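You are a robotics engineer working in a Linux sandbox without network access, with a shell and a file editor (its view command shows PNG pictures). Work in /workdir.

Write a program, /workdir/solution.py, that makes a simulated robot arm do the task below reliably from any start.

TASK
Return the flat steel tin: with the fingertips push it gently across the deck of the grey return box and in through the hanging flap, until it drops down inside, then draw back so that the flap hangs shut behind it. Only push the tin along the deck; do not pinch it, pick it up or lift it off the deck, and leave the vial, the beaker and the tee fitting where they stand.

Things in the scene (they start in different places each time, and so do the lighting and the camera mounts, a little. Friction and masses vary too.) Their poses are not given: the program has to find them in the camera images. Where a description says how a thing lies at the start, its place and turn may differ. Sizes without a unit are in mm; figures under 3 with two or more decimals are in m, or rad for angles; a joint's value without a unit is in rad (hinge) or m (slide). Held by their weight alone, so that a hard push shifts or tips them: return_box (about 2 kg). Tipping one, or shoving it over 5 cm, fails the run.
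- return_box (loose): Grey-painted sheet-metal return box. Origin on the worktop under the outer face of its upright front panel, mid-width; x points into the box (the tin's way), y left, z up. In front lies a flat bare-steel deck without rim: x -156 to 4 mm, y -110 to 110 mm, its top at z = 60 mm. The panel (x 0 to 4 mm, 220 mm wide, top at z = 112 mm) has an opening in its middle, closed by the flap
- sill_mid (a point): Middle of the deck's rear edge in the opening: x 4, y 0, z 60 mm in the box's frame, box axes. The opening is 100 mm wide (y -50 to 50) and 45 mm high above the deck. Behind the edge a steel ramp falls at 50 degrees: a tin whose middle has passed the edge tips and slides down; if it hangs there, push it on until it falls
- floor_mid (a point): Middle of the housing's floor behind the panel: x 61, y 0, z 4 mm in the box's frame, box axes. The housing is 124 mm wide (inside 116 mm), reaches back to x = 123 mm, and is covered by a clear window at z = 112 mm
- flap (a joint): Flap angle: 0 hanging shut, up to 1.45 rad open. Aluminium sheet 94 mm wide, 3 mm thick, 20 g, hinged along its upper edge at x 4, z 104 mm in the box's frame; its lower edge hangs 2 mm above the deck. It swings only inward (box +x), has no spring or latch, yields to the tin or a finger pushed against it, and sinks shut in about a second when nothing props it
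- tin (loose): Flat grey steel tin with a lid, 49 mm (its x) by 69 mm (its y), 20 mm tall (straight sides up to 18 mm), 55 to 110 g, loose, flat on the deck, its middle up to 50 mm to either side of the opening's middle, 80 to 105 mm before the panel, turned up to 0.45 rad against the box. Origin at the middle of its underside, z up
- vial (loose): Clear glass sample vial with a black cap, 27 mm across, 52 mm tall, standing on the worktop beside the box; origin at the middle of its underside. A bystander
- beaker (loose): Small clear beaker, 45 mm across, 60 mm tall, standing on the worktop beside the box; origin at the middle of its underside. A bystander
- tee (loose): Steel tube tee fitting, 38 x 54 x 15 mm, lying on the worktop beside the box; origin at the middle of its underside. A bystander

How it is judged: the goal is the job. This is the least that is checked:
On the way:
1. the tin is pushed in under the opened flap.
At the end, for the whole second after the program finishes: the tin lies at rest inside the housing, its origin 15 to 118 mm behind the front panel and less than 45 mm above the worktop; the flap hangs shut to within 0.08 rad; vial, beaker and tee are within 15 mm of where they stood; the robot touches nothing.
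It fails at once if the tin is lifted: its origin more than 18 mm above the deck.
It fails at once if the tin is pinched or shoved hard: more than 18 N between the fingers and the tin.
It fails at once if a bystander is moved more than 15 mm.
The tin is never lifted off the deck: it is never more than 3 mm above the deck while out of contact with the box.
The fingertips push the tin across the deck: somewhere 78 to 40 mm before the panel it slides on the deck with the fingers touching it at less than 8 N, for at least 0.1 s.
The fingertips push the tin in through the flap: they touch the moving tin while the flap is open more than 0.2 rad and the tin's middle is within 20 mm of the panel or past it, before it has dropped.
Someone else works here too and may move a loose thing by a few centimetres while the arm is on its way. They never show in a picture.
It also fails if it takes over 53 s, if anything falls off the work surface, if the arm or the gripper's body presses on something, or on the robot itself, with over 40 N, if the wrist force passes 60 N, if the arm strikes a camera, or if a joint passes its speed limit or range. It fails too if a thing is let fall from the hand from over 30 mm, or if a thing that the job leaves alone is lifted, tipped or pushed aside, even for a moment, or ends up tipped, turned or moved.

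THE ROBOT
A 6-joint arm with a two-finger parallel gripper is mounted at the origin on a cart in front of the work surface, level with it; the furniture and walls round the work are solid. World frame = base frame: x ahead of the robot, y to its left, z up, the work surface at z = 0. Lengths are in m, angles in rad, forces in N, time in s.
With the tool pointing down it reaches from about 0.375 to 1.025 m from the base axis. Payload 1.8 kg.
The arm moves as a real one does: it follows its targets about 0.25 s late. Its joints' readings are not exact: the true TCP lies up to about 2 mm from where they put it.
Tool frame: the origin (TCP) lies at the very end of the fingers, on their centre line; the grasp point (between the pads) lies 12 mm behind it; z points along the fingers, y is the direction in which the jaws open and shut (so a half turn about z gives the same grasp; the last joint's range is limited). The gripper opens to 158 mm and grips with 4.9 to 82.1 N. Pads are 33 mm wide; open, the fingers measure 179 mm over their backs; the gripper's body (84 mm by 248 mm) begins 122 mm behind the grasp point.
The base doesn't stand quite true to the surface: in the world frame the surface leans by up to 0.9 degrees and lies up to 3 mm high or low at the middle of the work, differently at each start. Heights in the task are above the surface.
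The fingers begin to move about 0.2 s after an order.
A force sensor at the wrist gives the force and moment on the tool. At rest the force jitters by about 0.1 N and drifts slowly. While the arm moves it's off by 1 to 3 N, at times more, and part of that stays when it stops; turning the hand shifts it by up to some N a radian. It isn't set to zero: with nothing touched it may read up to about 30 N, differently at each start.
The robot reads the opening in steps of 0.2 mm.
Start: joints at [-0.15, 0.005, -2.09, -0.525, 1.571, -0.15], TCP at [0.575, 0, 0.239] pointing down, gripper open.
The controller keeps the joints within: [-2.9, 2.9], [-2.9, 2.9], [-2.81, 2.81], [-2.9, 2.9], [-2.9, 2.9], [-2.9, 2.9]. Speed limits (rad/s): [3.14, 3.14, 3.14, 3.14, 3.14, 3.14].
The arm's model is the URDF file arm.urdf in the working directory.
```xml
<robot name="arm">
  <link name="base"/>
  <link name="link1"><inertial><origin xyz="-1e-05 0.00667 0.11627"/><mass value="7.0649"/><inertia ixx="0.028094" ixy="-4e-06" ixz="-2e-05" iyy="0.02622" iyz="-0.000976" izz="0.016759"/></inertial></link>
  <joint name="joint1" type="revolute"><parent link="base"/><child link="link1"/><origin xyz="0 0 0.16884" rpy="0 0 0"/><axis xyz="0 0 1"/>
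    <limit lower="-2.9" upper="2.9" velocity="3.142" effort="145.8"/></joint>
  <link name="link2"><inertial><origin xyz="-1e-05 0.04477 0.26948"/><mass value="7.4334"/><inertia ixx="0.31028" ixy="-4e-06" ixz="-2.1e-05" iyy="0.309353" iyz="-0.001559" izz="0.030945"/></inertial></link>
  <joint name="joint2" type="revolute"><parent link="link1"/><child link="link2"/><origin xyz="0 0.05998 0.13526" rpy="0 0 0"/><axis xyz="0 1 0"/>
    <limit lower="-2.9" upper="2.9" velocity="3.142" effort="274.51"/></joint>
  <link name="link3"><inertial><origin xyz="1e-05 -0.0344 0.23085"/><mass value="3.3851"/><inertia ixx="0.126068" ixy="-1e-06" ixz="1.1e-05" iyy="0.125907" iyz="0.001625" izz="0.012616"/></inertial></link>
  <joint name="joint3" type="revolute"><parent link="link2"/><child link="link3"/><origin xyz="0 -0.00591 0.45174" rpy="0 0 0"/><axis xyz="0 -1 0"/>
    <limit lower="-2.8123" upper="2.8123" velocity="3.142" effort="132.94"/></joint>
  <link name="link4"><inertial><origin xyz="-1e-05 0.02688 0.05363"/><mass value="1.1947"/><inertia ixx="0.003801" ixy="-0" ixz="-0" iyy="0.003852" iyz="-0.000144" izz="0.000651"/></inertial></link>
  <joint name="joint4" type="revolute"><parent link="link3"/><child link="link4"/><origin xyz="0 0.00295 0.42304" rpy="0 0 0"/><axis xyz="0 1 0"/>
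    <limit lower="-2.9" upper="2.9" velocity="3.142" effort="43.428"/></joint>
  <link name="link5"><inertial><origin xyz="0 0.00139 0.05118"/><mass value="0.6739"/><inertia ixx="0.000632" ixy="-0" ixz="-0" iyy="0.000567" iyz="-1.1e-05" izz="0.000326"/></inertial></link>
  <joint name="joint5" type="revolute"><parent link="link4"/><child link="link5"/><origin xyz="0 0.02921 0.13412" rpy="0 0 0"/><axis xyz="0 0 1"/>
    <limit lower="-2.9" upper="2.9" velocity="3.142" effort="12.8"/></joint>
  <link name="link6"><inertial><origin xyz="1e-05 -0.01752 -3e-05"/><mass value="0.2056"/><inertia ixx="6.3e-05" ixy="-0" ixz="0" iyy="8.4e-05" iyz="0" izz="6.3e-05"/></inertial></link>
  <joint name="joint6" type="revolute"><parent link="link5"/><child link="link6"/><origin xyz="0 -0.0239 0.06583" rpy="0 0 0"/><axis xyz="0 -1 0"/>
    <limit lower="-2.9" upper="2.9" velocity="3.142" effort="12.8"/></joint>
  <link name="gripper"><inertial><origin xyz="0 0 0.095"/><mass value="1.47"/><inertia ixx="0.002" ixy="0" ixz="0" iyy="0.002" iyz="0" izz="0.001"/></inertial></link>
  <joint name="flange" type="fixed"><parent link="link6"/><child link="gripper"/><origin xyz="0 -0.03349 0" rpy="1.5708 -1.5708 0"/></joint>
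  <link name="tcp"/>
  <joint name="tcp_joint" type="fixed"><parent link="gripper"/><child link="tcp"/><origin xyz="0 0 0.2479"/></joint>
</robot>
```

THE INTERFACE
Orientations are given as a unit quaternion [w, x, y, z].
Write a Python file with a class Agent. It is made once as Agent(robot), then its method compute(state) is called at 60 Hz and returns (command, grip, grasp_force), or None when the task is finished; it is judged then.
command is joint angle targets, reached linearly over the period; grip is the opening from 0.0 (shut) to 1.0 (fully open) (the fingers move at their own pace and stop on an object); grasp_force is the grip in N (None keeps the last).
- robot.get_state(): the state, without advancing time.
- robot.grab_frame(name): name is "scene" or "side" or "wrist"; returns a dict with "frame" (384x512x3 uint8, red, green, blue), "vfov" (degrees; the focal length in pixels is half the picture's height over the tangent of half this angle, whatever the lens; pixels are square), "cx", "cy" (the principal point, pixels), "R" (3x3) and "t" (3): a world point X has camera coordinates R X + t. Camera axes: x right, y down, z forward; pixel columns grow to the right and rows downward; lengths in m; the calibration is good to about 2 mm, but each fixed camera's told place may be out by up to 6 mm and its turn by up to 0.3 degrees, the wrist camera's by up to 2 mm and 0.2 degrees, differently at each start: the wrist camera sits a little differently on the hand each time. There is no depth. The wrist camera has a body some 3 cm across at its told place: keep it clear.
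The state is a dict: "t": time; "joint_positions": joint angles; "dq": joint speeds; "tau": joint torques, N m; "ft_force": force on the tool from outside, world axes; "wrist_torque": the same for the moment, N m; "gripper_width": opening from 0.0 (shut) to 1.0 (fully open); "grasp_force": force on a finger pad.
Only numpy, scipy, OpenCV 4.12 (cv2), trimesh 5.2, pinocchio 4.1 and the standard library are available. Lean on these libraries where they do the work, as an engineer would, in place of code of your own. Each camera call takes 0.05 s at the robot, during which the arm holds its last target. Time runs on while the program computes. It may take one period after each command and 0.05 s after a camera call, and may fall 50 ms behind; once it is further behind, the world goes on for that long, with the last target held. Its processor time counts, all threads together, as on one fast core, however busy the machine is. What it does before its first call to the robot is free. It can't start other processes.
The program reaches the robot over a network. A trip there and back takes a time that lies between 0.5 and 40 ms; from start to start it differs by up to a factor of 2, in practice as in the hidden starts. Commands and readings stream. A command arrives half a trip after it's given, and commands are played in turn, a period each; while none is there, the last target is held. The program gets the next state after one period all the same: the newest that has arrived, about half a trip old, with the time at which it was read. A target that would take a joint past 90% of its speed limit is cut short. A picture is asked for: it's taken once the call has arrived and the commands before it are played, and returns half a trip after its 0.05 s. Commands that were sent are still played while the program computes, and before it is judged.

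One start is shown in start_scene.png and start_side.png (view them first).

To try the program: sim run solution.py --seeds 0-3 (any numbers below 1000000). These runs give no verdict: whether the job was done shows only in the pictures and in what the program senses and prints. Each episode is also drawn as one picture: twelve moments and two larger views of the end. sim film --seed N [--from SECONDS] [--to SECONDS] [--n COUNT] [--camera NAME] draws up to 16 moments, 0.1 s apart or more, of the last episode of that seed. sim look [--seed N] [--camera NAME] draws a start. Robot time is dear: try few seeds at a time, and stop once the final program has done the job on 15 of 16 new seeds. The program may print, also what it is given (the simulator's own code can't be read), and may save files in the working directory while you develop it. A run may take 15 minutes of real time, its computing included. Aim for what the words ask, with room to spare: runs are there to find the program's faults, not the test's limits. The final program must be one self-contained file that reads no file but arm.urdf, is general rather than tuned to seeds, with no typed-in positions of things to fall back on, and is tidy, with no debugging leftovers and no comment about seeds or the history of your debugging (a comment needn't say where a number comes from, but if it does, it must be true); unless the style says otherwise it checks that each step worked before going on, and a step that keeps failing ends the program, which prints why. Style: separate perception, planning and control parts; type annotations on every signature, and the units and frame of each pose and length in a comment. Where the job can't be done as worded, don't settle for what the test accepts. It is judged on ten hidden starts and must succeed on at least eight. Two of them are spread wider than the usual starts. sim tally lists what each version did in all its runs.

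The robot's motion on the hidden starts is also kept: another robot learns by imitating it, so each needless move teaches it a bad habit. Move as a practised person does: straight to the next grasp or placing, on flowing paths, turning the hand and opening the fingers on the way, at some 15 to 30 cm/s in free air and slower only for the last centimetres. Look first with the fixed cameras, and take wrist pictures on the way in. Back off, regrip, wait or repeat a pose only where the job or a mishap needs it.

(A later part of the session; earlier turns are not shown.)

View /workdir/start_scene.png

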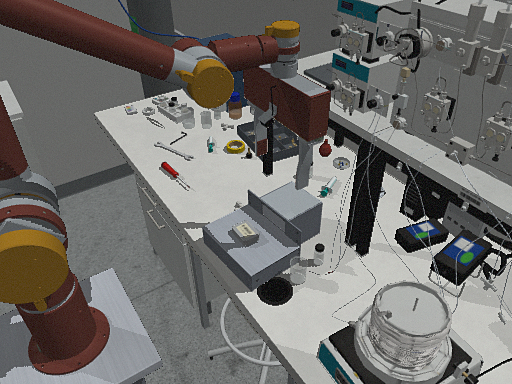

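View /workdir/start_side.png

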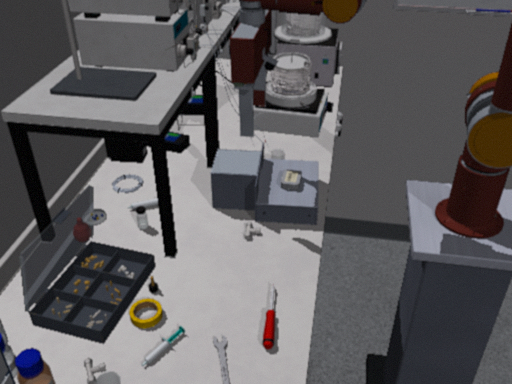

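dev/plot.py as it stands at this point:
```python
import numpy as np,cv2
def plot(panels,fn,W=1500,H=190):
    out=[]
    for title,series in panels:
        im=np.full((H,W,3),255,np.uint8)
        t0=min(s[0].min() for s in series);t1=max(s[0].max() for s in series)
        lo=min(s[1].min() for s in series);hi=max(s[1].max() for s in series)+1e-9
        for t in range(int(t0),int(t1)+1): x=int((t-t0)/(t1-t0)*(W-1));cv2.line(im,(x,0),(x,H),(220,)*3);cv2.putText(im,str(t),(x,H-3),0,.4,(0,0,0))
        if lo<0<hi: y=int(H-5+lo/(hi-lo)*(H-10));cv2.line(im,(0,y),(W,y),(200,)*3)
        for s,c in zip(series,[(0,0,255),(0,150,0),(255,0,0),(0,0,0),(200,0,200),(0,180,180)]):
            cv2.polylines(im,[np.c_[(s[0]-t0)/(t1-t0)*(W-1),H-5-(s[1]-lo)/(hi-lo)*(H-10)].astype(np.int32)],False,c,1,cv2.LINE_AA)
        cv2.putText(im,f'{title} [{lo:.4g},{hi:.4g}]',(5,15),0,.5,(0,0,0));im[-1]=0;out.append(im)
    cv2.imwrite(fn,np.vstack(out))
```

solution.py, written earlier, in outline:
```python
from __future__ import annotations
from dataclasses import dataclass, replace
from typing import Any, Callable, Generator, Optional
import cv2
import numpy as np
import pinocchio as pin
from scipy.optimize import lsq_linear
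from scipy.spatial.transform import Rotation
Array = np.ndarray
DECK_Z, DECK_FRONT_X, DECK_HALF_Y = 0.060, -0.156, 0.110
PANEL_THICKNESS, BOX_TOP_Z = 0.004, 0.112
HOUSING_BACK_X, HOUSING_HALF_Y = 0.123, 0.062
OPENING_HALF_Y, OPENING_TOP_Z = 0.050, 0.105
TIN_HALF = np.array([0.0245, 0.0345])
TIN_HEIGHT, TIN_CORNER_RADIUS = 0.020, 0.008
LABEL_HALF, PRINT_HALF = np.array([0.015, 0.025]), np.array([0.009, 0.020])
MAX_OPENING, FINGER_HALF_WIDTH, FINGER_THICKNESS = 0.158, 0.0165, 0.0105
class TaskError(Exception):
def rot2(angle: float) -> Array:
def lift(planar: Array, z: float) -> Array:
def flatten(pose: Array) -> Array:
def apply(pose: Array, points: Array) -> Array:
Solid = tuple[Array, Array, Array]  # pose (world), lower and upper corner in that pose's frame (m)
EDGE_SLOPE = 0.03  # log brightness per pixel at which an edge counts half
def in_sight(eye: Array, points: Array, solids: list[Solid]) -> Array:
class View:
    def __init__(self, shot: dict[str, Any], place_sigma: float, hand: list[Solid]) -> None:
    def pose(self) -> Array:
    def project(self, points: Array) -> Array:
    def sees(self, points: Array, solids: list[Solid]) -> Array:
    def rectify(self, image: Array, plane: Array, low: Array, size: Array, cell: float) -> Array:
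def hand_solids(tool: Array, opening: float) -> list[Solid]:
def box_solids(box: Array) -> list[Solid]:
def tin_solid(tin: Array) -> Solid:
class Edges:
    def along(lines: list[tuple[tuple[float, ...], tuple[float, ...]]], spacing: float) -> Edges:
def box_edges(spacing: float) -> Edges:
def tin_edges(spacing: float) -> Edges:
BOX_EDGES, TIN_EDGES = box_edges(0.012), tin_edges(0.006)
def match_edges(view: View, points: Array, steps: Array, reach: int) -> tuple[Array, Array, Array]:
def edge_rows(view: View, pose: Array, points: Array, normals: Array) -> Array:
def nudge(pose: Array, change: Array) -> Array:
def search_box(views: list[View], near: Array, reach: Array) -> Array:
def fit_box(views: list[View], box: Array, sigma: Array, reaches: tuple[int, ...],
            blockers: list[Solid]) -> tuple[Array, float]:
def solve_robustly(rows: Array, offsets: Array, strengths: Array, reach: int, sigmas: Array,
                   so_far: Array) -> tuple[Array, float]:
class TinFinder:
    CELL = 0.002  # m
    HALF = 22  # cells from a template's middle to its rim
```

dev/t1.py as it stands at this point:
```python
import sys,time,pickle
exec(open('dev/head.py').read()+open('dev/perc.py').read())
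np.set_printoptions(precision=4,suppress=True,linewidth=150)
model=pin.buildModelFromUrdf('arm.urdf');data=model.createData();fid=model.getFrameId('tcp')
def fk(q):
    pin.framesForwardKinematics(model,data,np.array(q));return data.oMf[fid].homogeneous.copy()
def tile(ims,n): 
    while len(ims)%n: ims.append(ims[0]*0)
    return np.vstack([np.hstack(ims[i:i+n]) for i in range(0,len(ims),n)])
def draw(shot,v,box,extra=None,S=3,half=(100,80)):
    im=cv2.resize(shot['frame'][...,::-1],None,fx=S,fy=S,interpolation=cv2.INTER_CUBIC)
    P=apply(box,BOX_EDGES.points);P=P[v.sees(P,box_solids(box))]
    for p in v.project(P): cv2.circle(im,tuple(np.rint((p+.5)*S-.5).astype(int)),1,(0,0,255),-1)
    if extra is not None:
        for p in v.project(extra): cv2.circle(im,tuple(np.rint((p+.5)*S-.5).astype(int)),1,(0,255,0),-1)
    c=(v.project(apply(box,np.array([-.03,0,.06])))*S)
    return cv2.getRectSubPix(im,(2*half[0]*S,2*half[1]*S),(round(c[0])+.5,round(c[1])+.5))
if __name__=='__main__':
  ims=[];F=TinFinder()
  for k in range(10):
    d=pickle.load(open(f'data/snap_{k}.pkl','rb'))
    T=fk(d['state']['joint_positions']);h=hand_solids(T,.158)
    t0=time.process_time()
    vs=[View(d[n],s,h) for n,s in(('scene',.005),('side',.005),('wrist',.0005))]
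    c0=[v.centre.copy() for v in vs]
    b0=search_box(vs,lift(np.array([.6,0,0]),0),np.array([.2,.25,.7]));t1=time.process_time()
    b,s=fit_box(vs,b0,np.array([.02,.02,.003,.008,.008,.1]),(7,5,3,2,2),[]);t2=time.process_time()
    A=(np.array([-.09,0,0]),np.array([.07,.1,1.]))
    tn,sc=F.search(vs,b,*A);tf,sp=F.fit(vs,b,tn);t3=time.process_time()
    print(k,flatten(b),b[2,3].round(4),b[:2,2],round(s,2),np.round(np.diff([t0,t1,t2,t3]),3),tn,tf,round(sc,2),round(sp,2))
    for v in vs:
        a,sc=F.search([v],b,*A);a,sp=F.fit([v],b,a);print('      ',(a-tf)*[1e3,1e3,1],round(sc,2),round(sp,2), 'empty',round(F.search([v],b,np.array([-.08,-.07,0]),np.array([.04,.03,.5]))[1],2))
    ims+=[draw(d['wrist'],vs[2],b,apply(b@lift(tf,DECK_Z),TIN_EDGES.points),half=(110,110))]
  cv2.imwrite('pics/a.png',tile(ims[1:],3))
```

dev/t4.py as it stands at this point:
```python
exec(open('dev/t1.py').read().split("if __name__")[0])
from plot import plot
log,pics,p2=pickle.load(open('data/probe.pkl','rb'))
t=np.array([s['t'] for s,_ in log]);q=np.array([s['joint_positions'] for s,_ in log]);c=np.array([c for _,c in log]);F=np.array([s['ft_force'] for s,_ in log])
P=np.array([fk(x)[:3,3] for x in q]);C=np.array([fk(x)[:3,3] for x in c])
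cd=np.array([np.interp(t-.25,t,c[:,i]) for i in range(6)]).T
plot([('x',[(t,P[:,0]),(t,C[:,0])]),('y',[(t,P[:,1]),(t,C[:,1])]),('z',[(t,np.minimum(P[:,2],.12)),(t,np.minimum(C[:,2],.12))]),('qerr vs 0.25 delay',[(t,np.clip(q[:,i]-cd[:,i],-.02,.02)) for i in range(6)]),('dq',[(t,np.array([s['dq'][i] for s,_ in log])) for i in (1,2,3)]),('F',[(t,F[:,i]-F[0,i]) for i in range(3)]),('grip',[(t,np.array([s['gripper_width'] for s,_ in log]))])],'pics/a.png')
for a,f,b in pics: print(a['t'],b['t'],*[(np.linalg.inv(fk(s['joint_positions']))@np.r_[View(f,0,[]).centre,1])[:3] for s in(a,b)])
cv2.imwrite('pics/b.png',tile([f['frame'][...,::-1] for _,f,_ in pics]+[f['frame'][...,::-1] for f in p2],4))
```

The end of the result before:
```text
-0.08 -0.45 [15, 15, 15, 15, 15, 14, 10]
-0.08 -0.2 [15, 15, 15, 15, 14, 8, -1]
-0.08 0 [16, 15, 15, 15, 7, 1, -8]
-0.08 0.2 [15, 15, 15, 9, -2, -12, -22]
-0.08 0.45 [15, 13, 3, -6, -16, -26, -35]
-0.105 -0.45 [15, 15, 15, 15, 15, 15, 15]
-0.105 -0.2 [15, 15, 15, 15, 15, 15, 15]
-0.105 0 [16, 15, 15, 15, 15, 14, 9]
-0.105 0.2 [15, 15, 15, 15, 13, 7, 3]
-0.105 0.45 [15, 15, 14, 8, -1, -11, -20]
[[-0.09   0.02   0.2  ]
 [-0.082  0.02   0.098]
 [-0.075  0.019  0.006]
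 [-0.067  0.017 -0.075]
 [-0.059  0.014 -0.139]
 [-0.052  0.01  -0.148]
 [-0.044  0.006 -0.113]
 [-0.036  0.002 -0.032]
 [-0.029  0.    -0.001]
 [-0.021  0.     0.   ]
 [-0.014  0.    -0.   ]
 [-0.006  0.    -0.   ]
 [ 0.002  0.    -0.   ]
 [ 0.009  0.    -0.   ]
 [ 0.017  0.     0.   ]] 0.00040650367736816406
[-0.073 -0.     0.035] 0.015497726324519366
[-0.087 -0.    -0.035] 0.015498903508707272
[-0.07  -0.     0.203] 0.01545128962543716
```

```bash
cd /workdir; sim run dev/logged.py --seeds 2-3; sim run dev/logged.py --seeds 0
```

```text
seed 2: ran (7.13 s, 0.27 s of it while the program computed)
  peaks (forces smoothed over 0.04 s; joint_speed as a share of its limit): {'wrist_N': 2.5, 'joint_speed': 0.37}
  printed:
    0.00 survey wrist True 217ms box [569.65  24.55  -2.45  -0.2 ] tin [-90.05  22.77  -0.4 ] hand [  8.3 -21.1 236.8] 0.2
    0.71 update wrist True 19ms box [569.15  24.97  -3.    -0.2 ] tin [-89.78  22.59  -0.4 ] hand [  0.4 -18.5 231.5] 0.16
    1.02 update scene True 16ms box [569.15  24.97  -3.    -0.2 ] tin [-89.55  22.4   -0.4 ] hand [-45.2   3.3 204.5] -0.03
    1.32 update scene True 13ms box [569.15  24.97  -3.    -0.2 ] tin [-90.57  19.12  -0.44] hand [-98.7  29.3 162.2] -0.25
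    1.62 update wrist True 14ms box [569.51  25.53  -3.32  -0.21] tin [-90.08  22.68  -0.4 ] hand [-129.7   40.9  110.8] -0.38
    1.92 update wrist True 14ms box [569.91  25.77  -3.29  -0.2 ] tin [-90.04  22.49  -0.4 ] hand [-134.9   42.8   80.1] -0.42
           face 0.0 gap 8.5 slip 1.3 turn -0.022 room 15.5
    2.22 update wrist True 15ms box [569.97  25.56  -3.19  -0.2 ] tin [-90.06  22.48  -0.4 ] hand [-131.7   39.8   69. ] -0.39
           face 0.0 gap 4.3 slip -0.2 turn 0.014 room 15.5
    2.52 update wrist True 15ms box [570.2   25.38  -3.17  -0.2 ] tin [-79.85  18.75  -0.35] hand [-116.3   31.8   68.5] -0.35
           face 0.0 gap -2.0 slip -0.2 turn 0.002 room 15.5
    2.83 update side False 94ms box [570.2   25.38  -3.17  -0.2 ] tin [-79.85  18.75  -0.35] hand [-102.4   22.    68.6] -0.28
    3.13 update side True 13ms box [570.2   25.38  -3.17  -0.2 ] tin [-58.78  10.52  -0.3 ] hand [-91.5  13.7  68.5] -0.19
           face 0.0 gap -8.6 slip -6.6 turn 0.108 room 15.5
    3.44 update side True 14ms box [570.2   25.38  -3.17  -0.2 ] tin [-39.18   4.38  -0.1 ] hand [-79.3   5.2  68.7] -0.1
           face 0.0 gap -0.8 slip -3.1 turn -0.004 room 12.8
    3.75 update wrist True 14ms box [570.45  24.7   -2.96  -0.2 ] tin [-27.08  -2.33  -0.02] hand [-65.6  -1.7  69. ] -0.02
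           face 0.0 gap -2.2 slip -0.2 turn 0.002 room 15.2
    saved 1
seed 3: ran (2.99 s, 0.21 s of it while the program computed)
  peaks (forces smoothed over 0.04 s; joint_speed as a share of its limit): {'wrist_N': 2.31, 'joint_speed': 0.36}
  printed:
    0.00 survey wrist True 222ms box [560.77  57.5   -2.06   0.04] tin [-102.53   -6.97   -0.3 ] hand [ 13.3 -58.2 238.8] -0.04
    0.70 update wrist True 20ms box [560.76  57.51  -2.08   0.04] tin [-102.26   -6.91   -0.3 ] hand [  6.2 -56.9 237. ] -0.06
    1.00 update scene True 16ms box [560.76  57.51  -2.08   0.04] tin [-102.99   -6.51   -0.31] hand [-38.9 -38.4 213.7] -0.13
    1.30 update scene True 15ms box [560.76  57.51  -2.08   0.04] tin [-102.92   -6.69   -0.32] hand [-98.  -12.3 173.3] -0.23
    1.60 update wrist True 14ms box [561.28  58.08  -2.75   0.04] tin [-102.86   -7.21   -0.3 ] hand [-137.8    3.5  124.4] -0.3
    Stopped: the tin is out of the arm's reach.
    saved 0
seed 2 drawn, picture: /workdir/pics/film_13_2.png
seed 3 drawn, picture: /workdir/pics/film_13_3.png
2 run
seed 0: ran (5.35 s, 0.26 s of it while the program computed)
  peaks (forces smoothed over 0.04 s; joint_speed as a share of its limit): {'wrist_N': 2.84, 'joint_speed': 0.31}
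  printed:
    0.00 survey wrist True 220ms box [556.9   44.38   1.2   -0.24] tin [-84.68  41.38   0.21] hand [ 20.2 -38.2 228.7] 0.24
    0.70 update scene True 15ms box [556.9   44.38   1.2   -0.24] tin [-84.08  40.93   0.17] hand [ 12.7 -33.  220.8] 0.23
    1.00 update scene True 14ms box [556.9   44.38   1.2   -0.24] tin [-84.22  41.32   0.18] hand [-18.3   6.8 199.9] 0.22
    1.31 update scene True 12ms box [556.9   44.38   1.2   -0.24] tin [-85.05  50.42   0.14] hand [-60.7  62.1 161.9] 0.19
    1.61 update scene True 13ms box [556.9   44.38   1.2   -0.24] tin [-84.31  42.7    0.17] hand [-87.3  95.3 114.2] 0.17
    1.91 update wrist True 15ms box [558.54  43.59   0.37  -0.24] tin [-85.12  41.08   0.21] hand [-94.5 106.   83.9] 0.16
    2.21 update wrist True 17ms box [558.57  43.88   0.73  -0.24] tin [-85.    40.84   0.21] hand [-94.7  95.8  71.6] 0.18
           face -1.6 gap 9.8 slip 2.1 turn -0.036 room 42.0
    2.52 update scene True 16ms box [558.57  43.88   0.73  -0.24] tin [-84.79  36.42   0.1 ] hand [-89.1  81.   69.5] 0.14
           face -1.6 gap -1.2 slip 0.4 turn 0.032 room 42.0
    2.82 update side False 95ms box [558.57  43.88   0.73  -0.24] tin [-84.79  36.42   0.1 ] hand [-82.7  65.9  69.1] 0.06
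    3.38 update wrist True 15ms box [558.24  44.1    0.73  -0.24] tin [-81.98   2.79   0.03] hand [-91.2  54.5  73.2] 0.01
    3.67 update wrist True 15ms box [558.3   44.44   0.77  -0.24] tin [-81.92   2.83   0.03] hand [-127.8   50.7   73. ] 0.02
    3.98 update wrist True 18ms box [558.11  44.68   1.12  -0.24] tin [-81.89   2.74   0.03] hand [-139.5   18.2   72.2] 0.03
           face 0.0 gap 16.4 slip 17.1 turn 0.003 room 15.5
    Stopped: mishap.
    saved 2
seed 0 drawn, picture: /workdir/pics/film_14_0.png
1 run
```

```bash
cd /workdir; cat > dev/show.py <<'E'
import sys
exec(open('dev/t1.py').read().split("if __name__")[0])
from plot import plot
log,pics=pickle.load(open(f'data/run_{sys.argv[1]}.pkl','rb'))
ims=[]
for p in pics[int(sys.argv[2]) if len(sys.argv)>2 else 3:]:
    v=View(p['shot'],0,[]);S=2 if p['name']=='wrist' else 3
    im=draw(p['shot'],v,p['box'],apply(p['tin'],TIN_EDGES.points),S=S,half=(240//S,240//S))
    cv2.putText(im,f"{p['state']['t']:.2f}",(5,20),0,.7,(255,0,0),2);ims.append(im)
cv2.imwrite('pics/a.png',tile(ims,4))
t=np.array([s['t'] for s,_,_ in log]);B=np.linalg.inv(log[-1][2])
P=np.array([(B@fk(s['joint_positions']))[:3,3] for s,_,_ in log])*1e3;C=apply(B,np.array([c[:3] for _,c,_ in log]))*1e3;F=np.array([s['ft_force'] for s,_,_ in log])
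k=6;V=np.linalg.norm(P[k:]-P[:-k],axis=1)/(t[k:]-t[:-k])
plot([('x',[(t,P[:,0]),(t,C[:,0])]),('y',[(t,P[:,1]),(t,C[:,1])]),('z',[(t,np.minimum(P[:,2],100)),(t,np.minimum(C[:,2],100))]),('speed',[(t[k//2:-k//2],V)]),('F',[(t,F[:,i]-F[0,i]) for i in range(3)]),('q3',[(t,np.array([s['joint_positions'][2] for s,_,_ in log]))])],'pics/b.png',H=160)
E
python dev/show.py 1
cat > dev/t6.py <<'E'
import sys;sys.path.insert(0,'.')
from solution import *
a=Arm();a.model.upperPositionLimit[:]=9
for z in(.069,.12):
 for tilt in(-.1,0,.1,.175):
  o=[]
  for r in(.36,.375,.39,.41,.43,.45,.47):
    a.stop_at([-0.15,0.005,-2.09,-0.525,1.571,-0.15]);a.follow(np.array([[r,0,z,0,tilt]]),.3,0)
    while a.remaining>1e-4:a.advance(.02)
    o.append(round(a.joints[2],2))
  print(z,tilt,np.array(o),a.joints.round(2))
E
python dev/t6.py
```

View /workdir/pics/a.png

View /workdir/pics/b.png

```text
0.069 -0.1 [-2.68 -2.65 -2.61 -2.57 -2.52 -2.47 -2.43] [-0.17  0.15 -2.43 -0.91  1.55 -0.17]
0.069 0 [-2.77 -2.73 -2.7  -2.65 -2.61 -2.56 -2.51] [-0.18  0.15 -2.51 -1.1   1.57 -0.18]
0.069 0.1 [-2.85 -2.82 -2.78 -2.74 -2.69 -2.64 -2.6 ] [-0.2   0.18 -2.6  -1.3   1.59 -0.2 ]
0.069 0.175 [-2.92 -2.88 -2.84 -2.8  -2.75 -2.7  -2.65] [-0.21  0.23 -2.65 -1.48  1.61 -0.21]
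0.12 -0.1 [-2.62 -2.59 -2.56 -2.51 -2.47 -2.43 -2.38] [-0.17  0.02 -2.38 -0.73  1.55 -0.17]
0.12 0 [-2.7  -2.67 -2.64 -2.6  -2.56 -2.52 -2.47] [-0.18 -0.   -2.47 -0.9   1.57 -0.18]
0.12 0.1 [-2.79 -2.76 -2.73 -2.69 -2.65 -2.6  -2.56] [-0.2  -0.01 -2.56 -1.08  1.59 -0.2 ]
0.12 0.175 [-2.86 -2.83 -2.8  -2.75 -2.71 -2.67 -2.62] [-0.21  0.01 -2.62 -1.23  1.61 -0.21]
```

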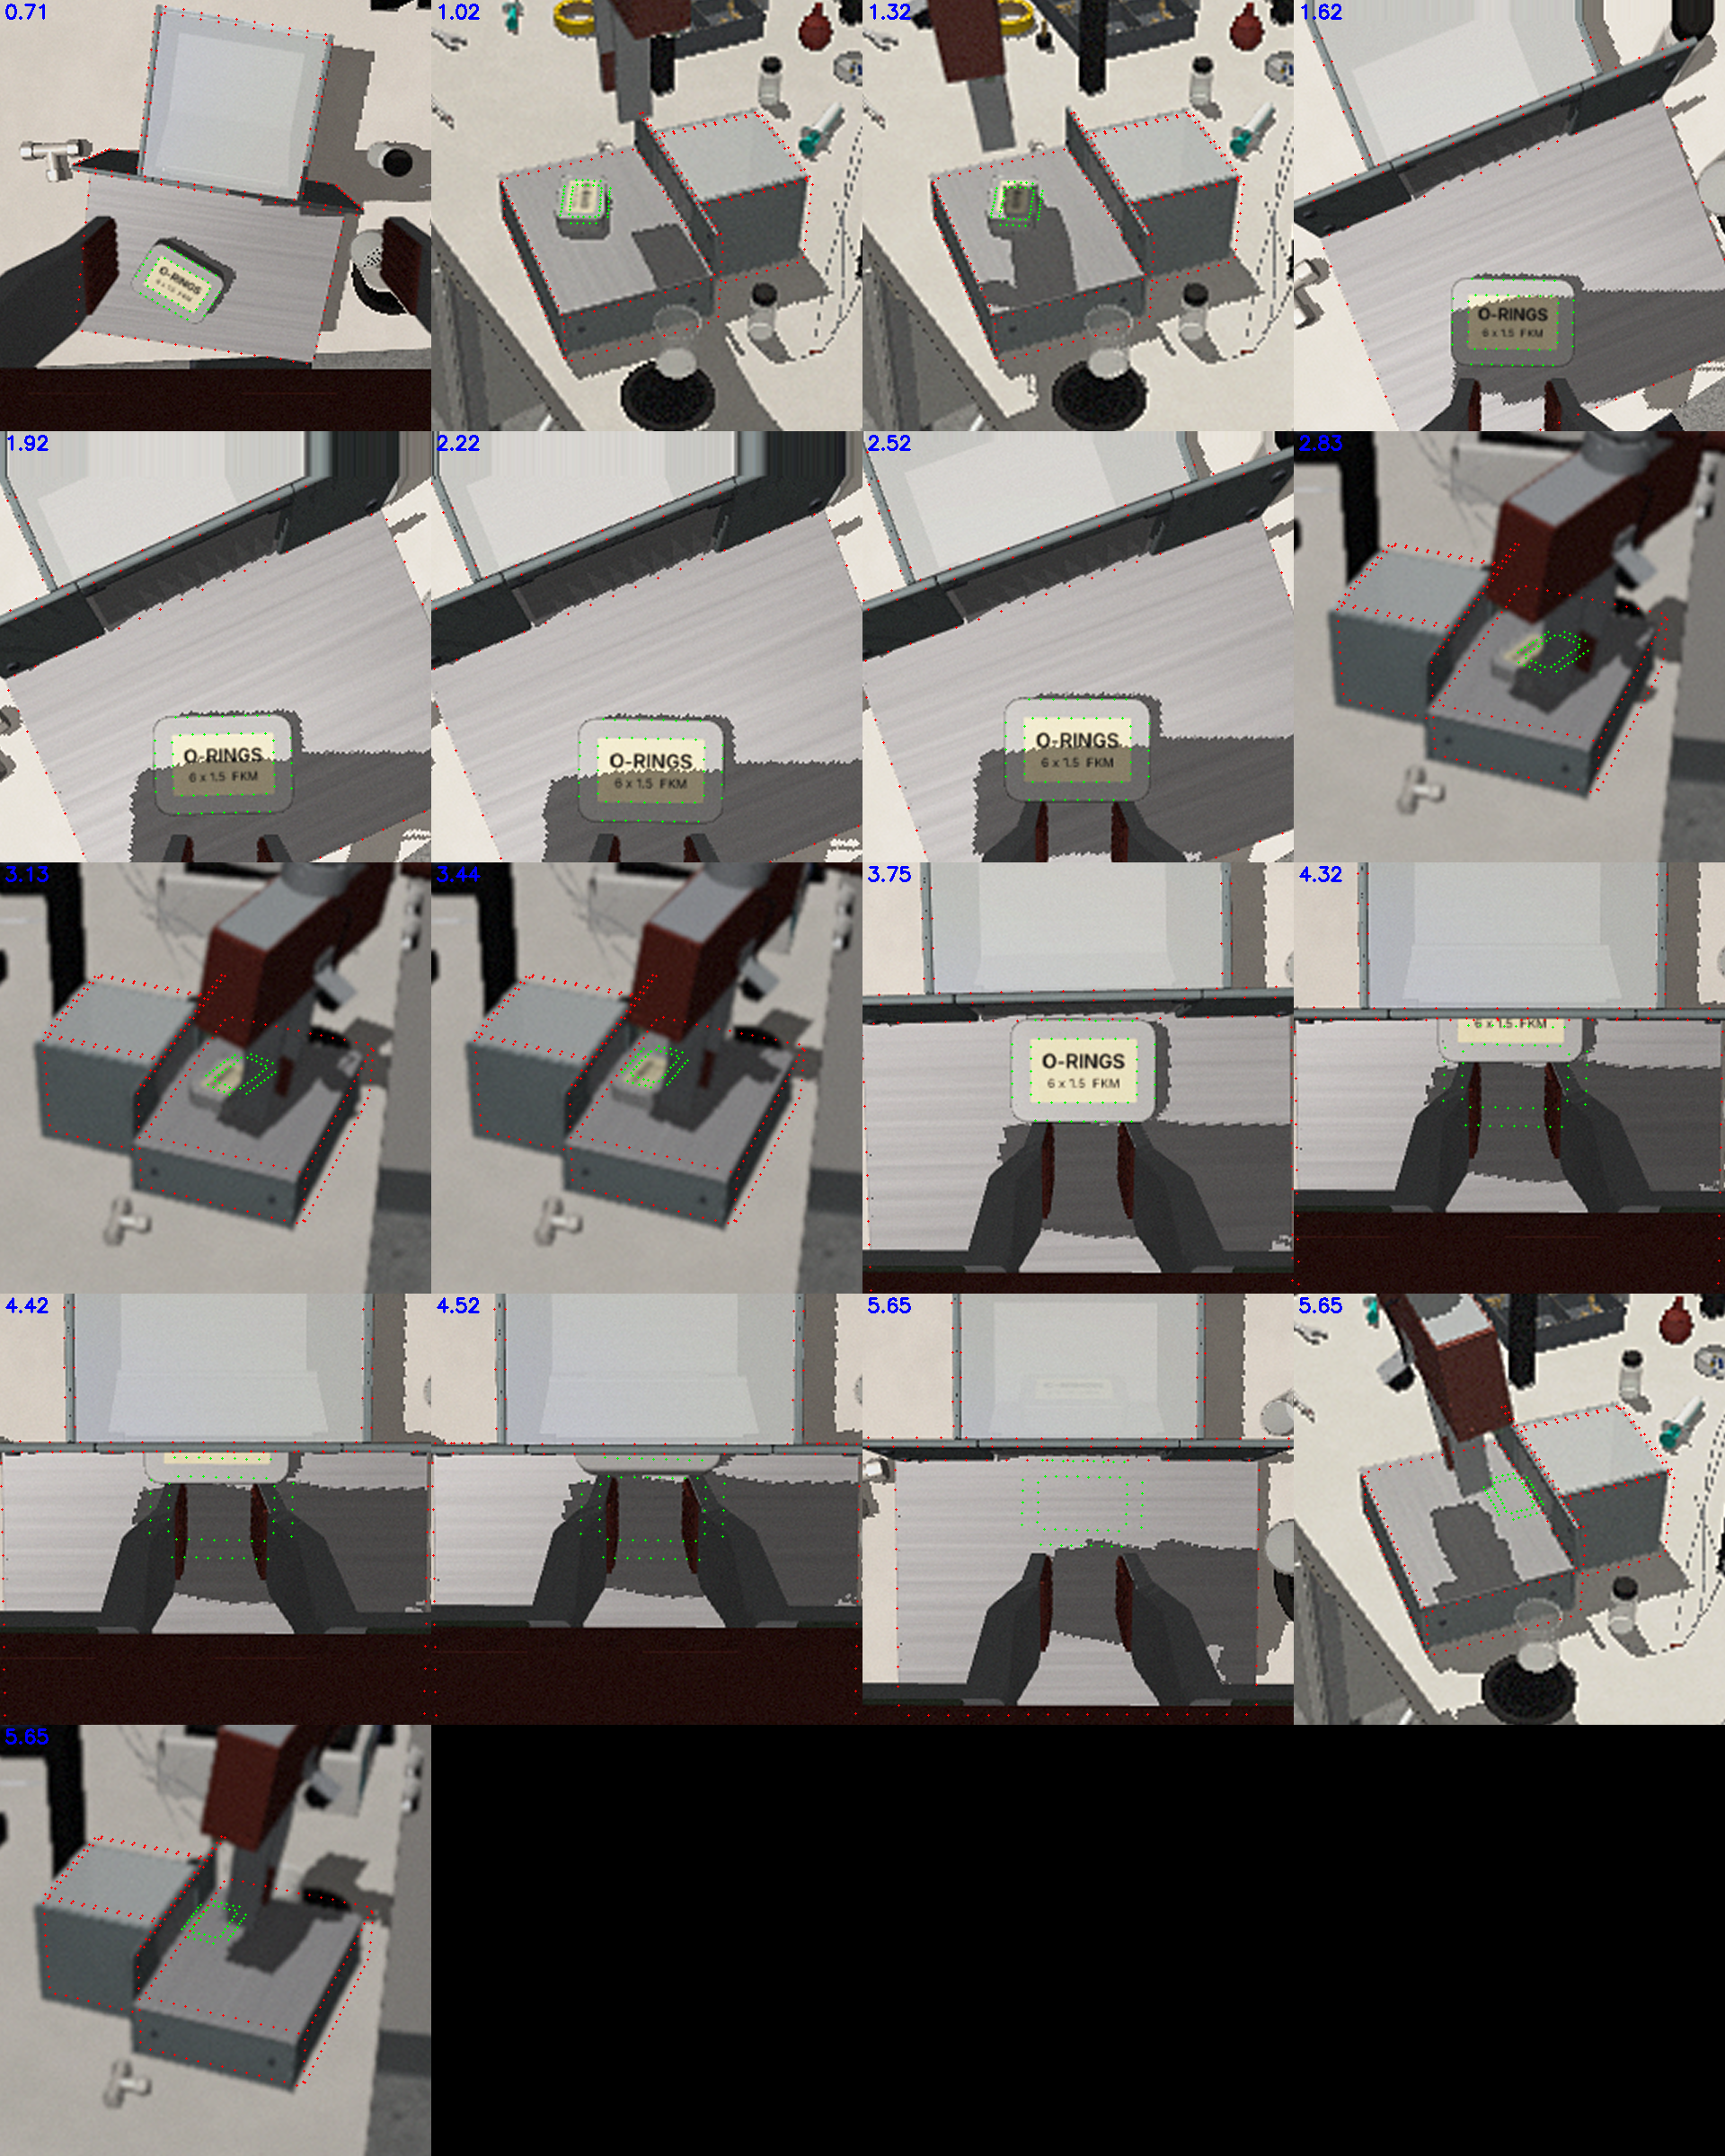

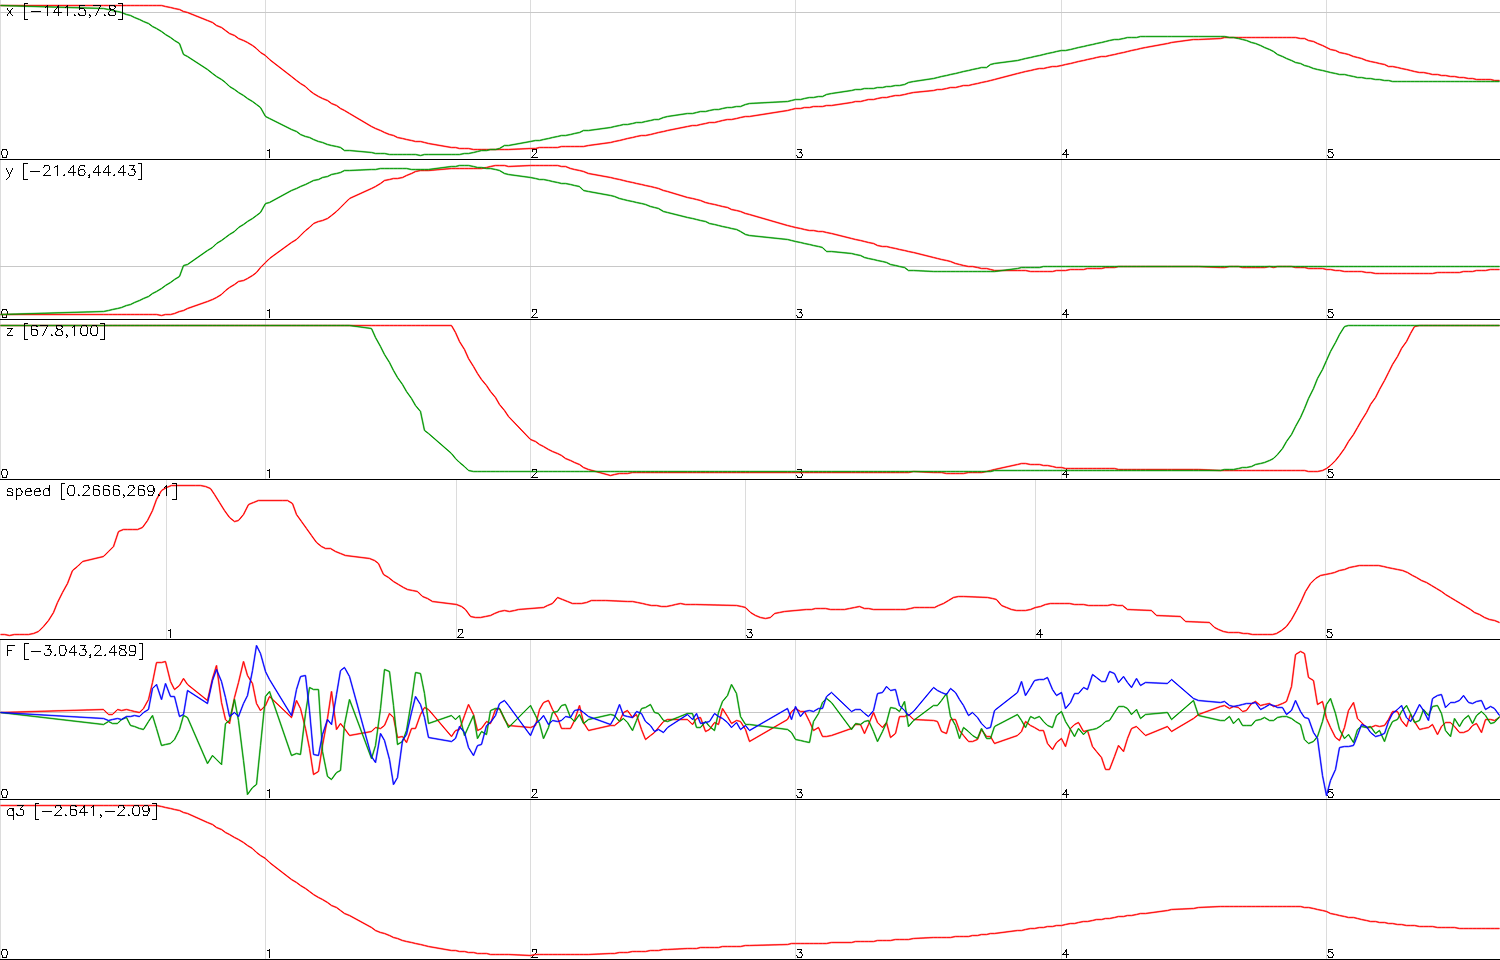

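```bash
cd /workdir; cat > dev/t7.py <<'E'
import sys
exec(open('dev/t1.py').read().split("if __name__")[0])
log,pics=pickle.load(open(f'data/run_{sys.argv[1]}.pkl','rb'))
ims=[]
for p in [pics[i] for i in (9,-7,-4,-3,-2,-1,0,1)]:
    v=View(p['shot'],0,[]);b=p['box'] if p is not pics[0] and p is not pics[1] else pics[2]['box']
    c=v.project(apply(b,np.array([.02,0,.08])));w=170 if p['name']=='wrist' else 85
    im=cv2.getRectSubPix(p['shot']['frame'][...,::-1].copy(),(w,w),tuple(c)).astype(float)
    if p['name']=='wrist':
        m=np.median(im[:60,40:130].reshape(-1,3),axis=0); im[:85]=(im[:85]-m)*6+128
    else: im=(im/255)**.7*255
    ims.append(cv2.resize(np.clip(im,0,255).astype(np.uint8),(480,480),interpolation=cv2.INTER_CUBIC))
cv2.imwrite('pics/a.png',tile(ims,4))
E
python dev/t7.py 1; sim film --seed 2 --from 4.2 --to 5.7 --n 16 --camera scene
```

View /workdir/pics/a.png

View /workdir/pics/film_13_2.png

```text
picture: /workdir/pics/part_0_2.png
```

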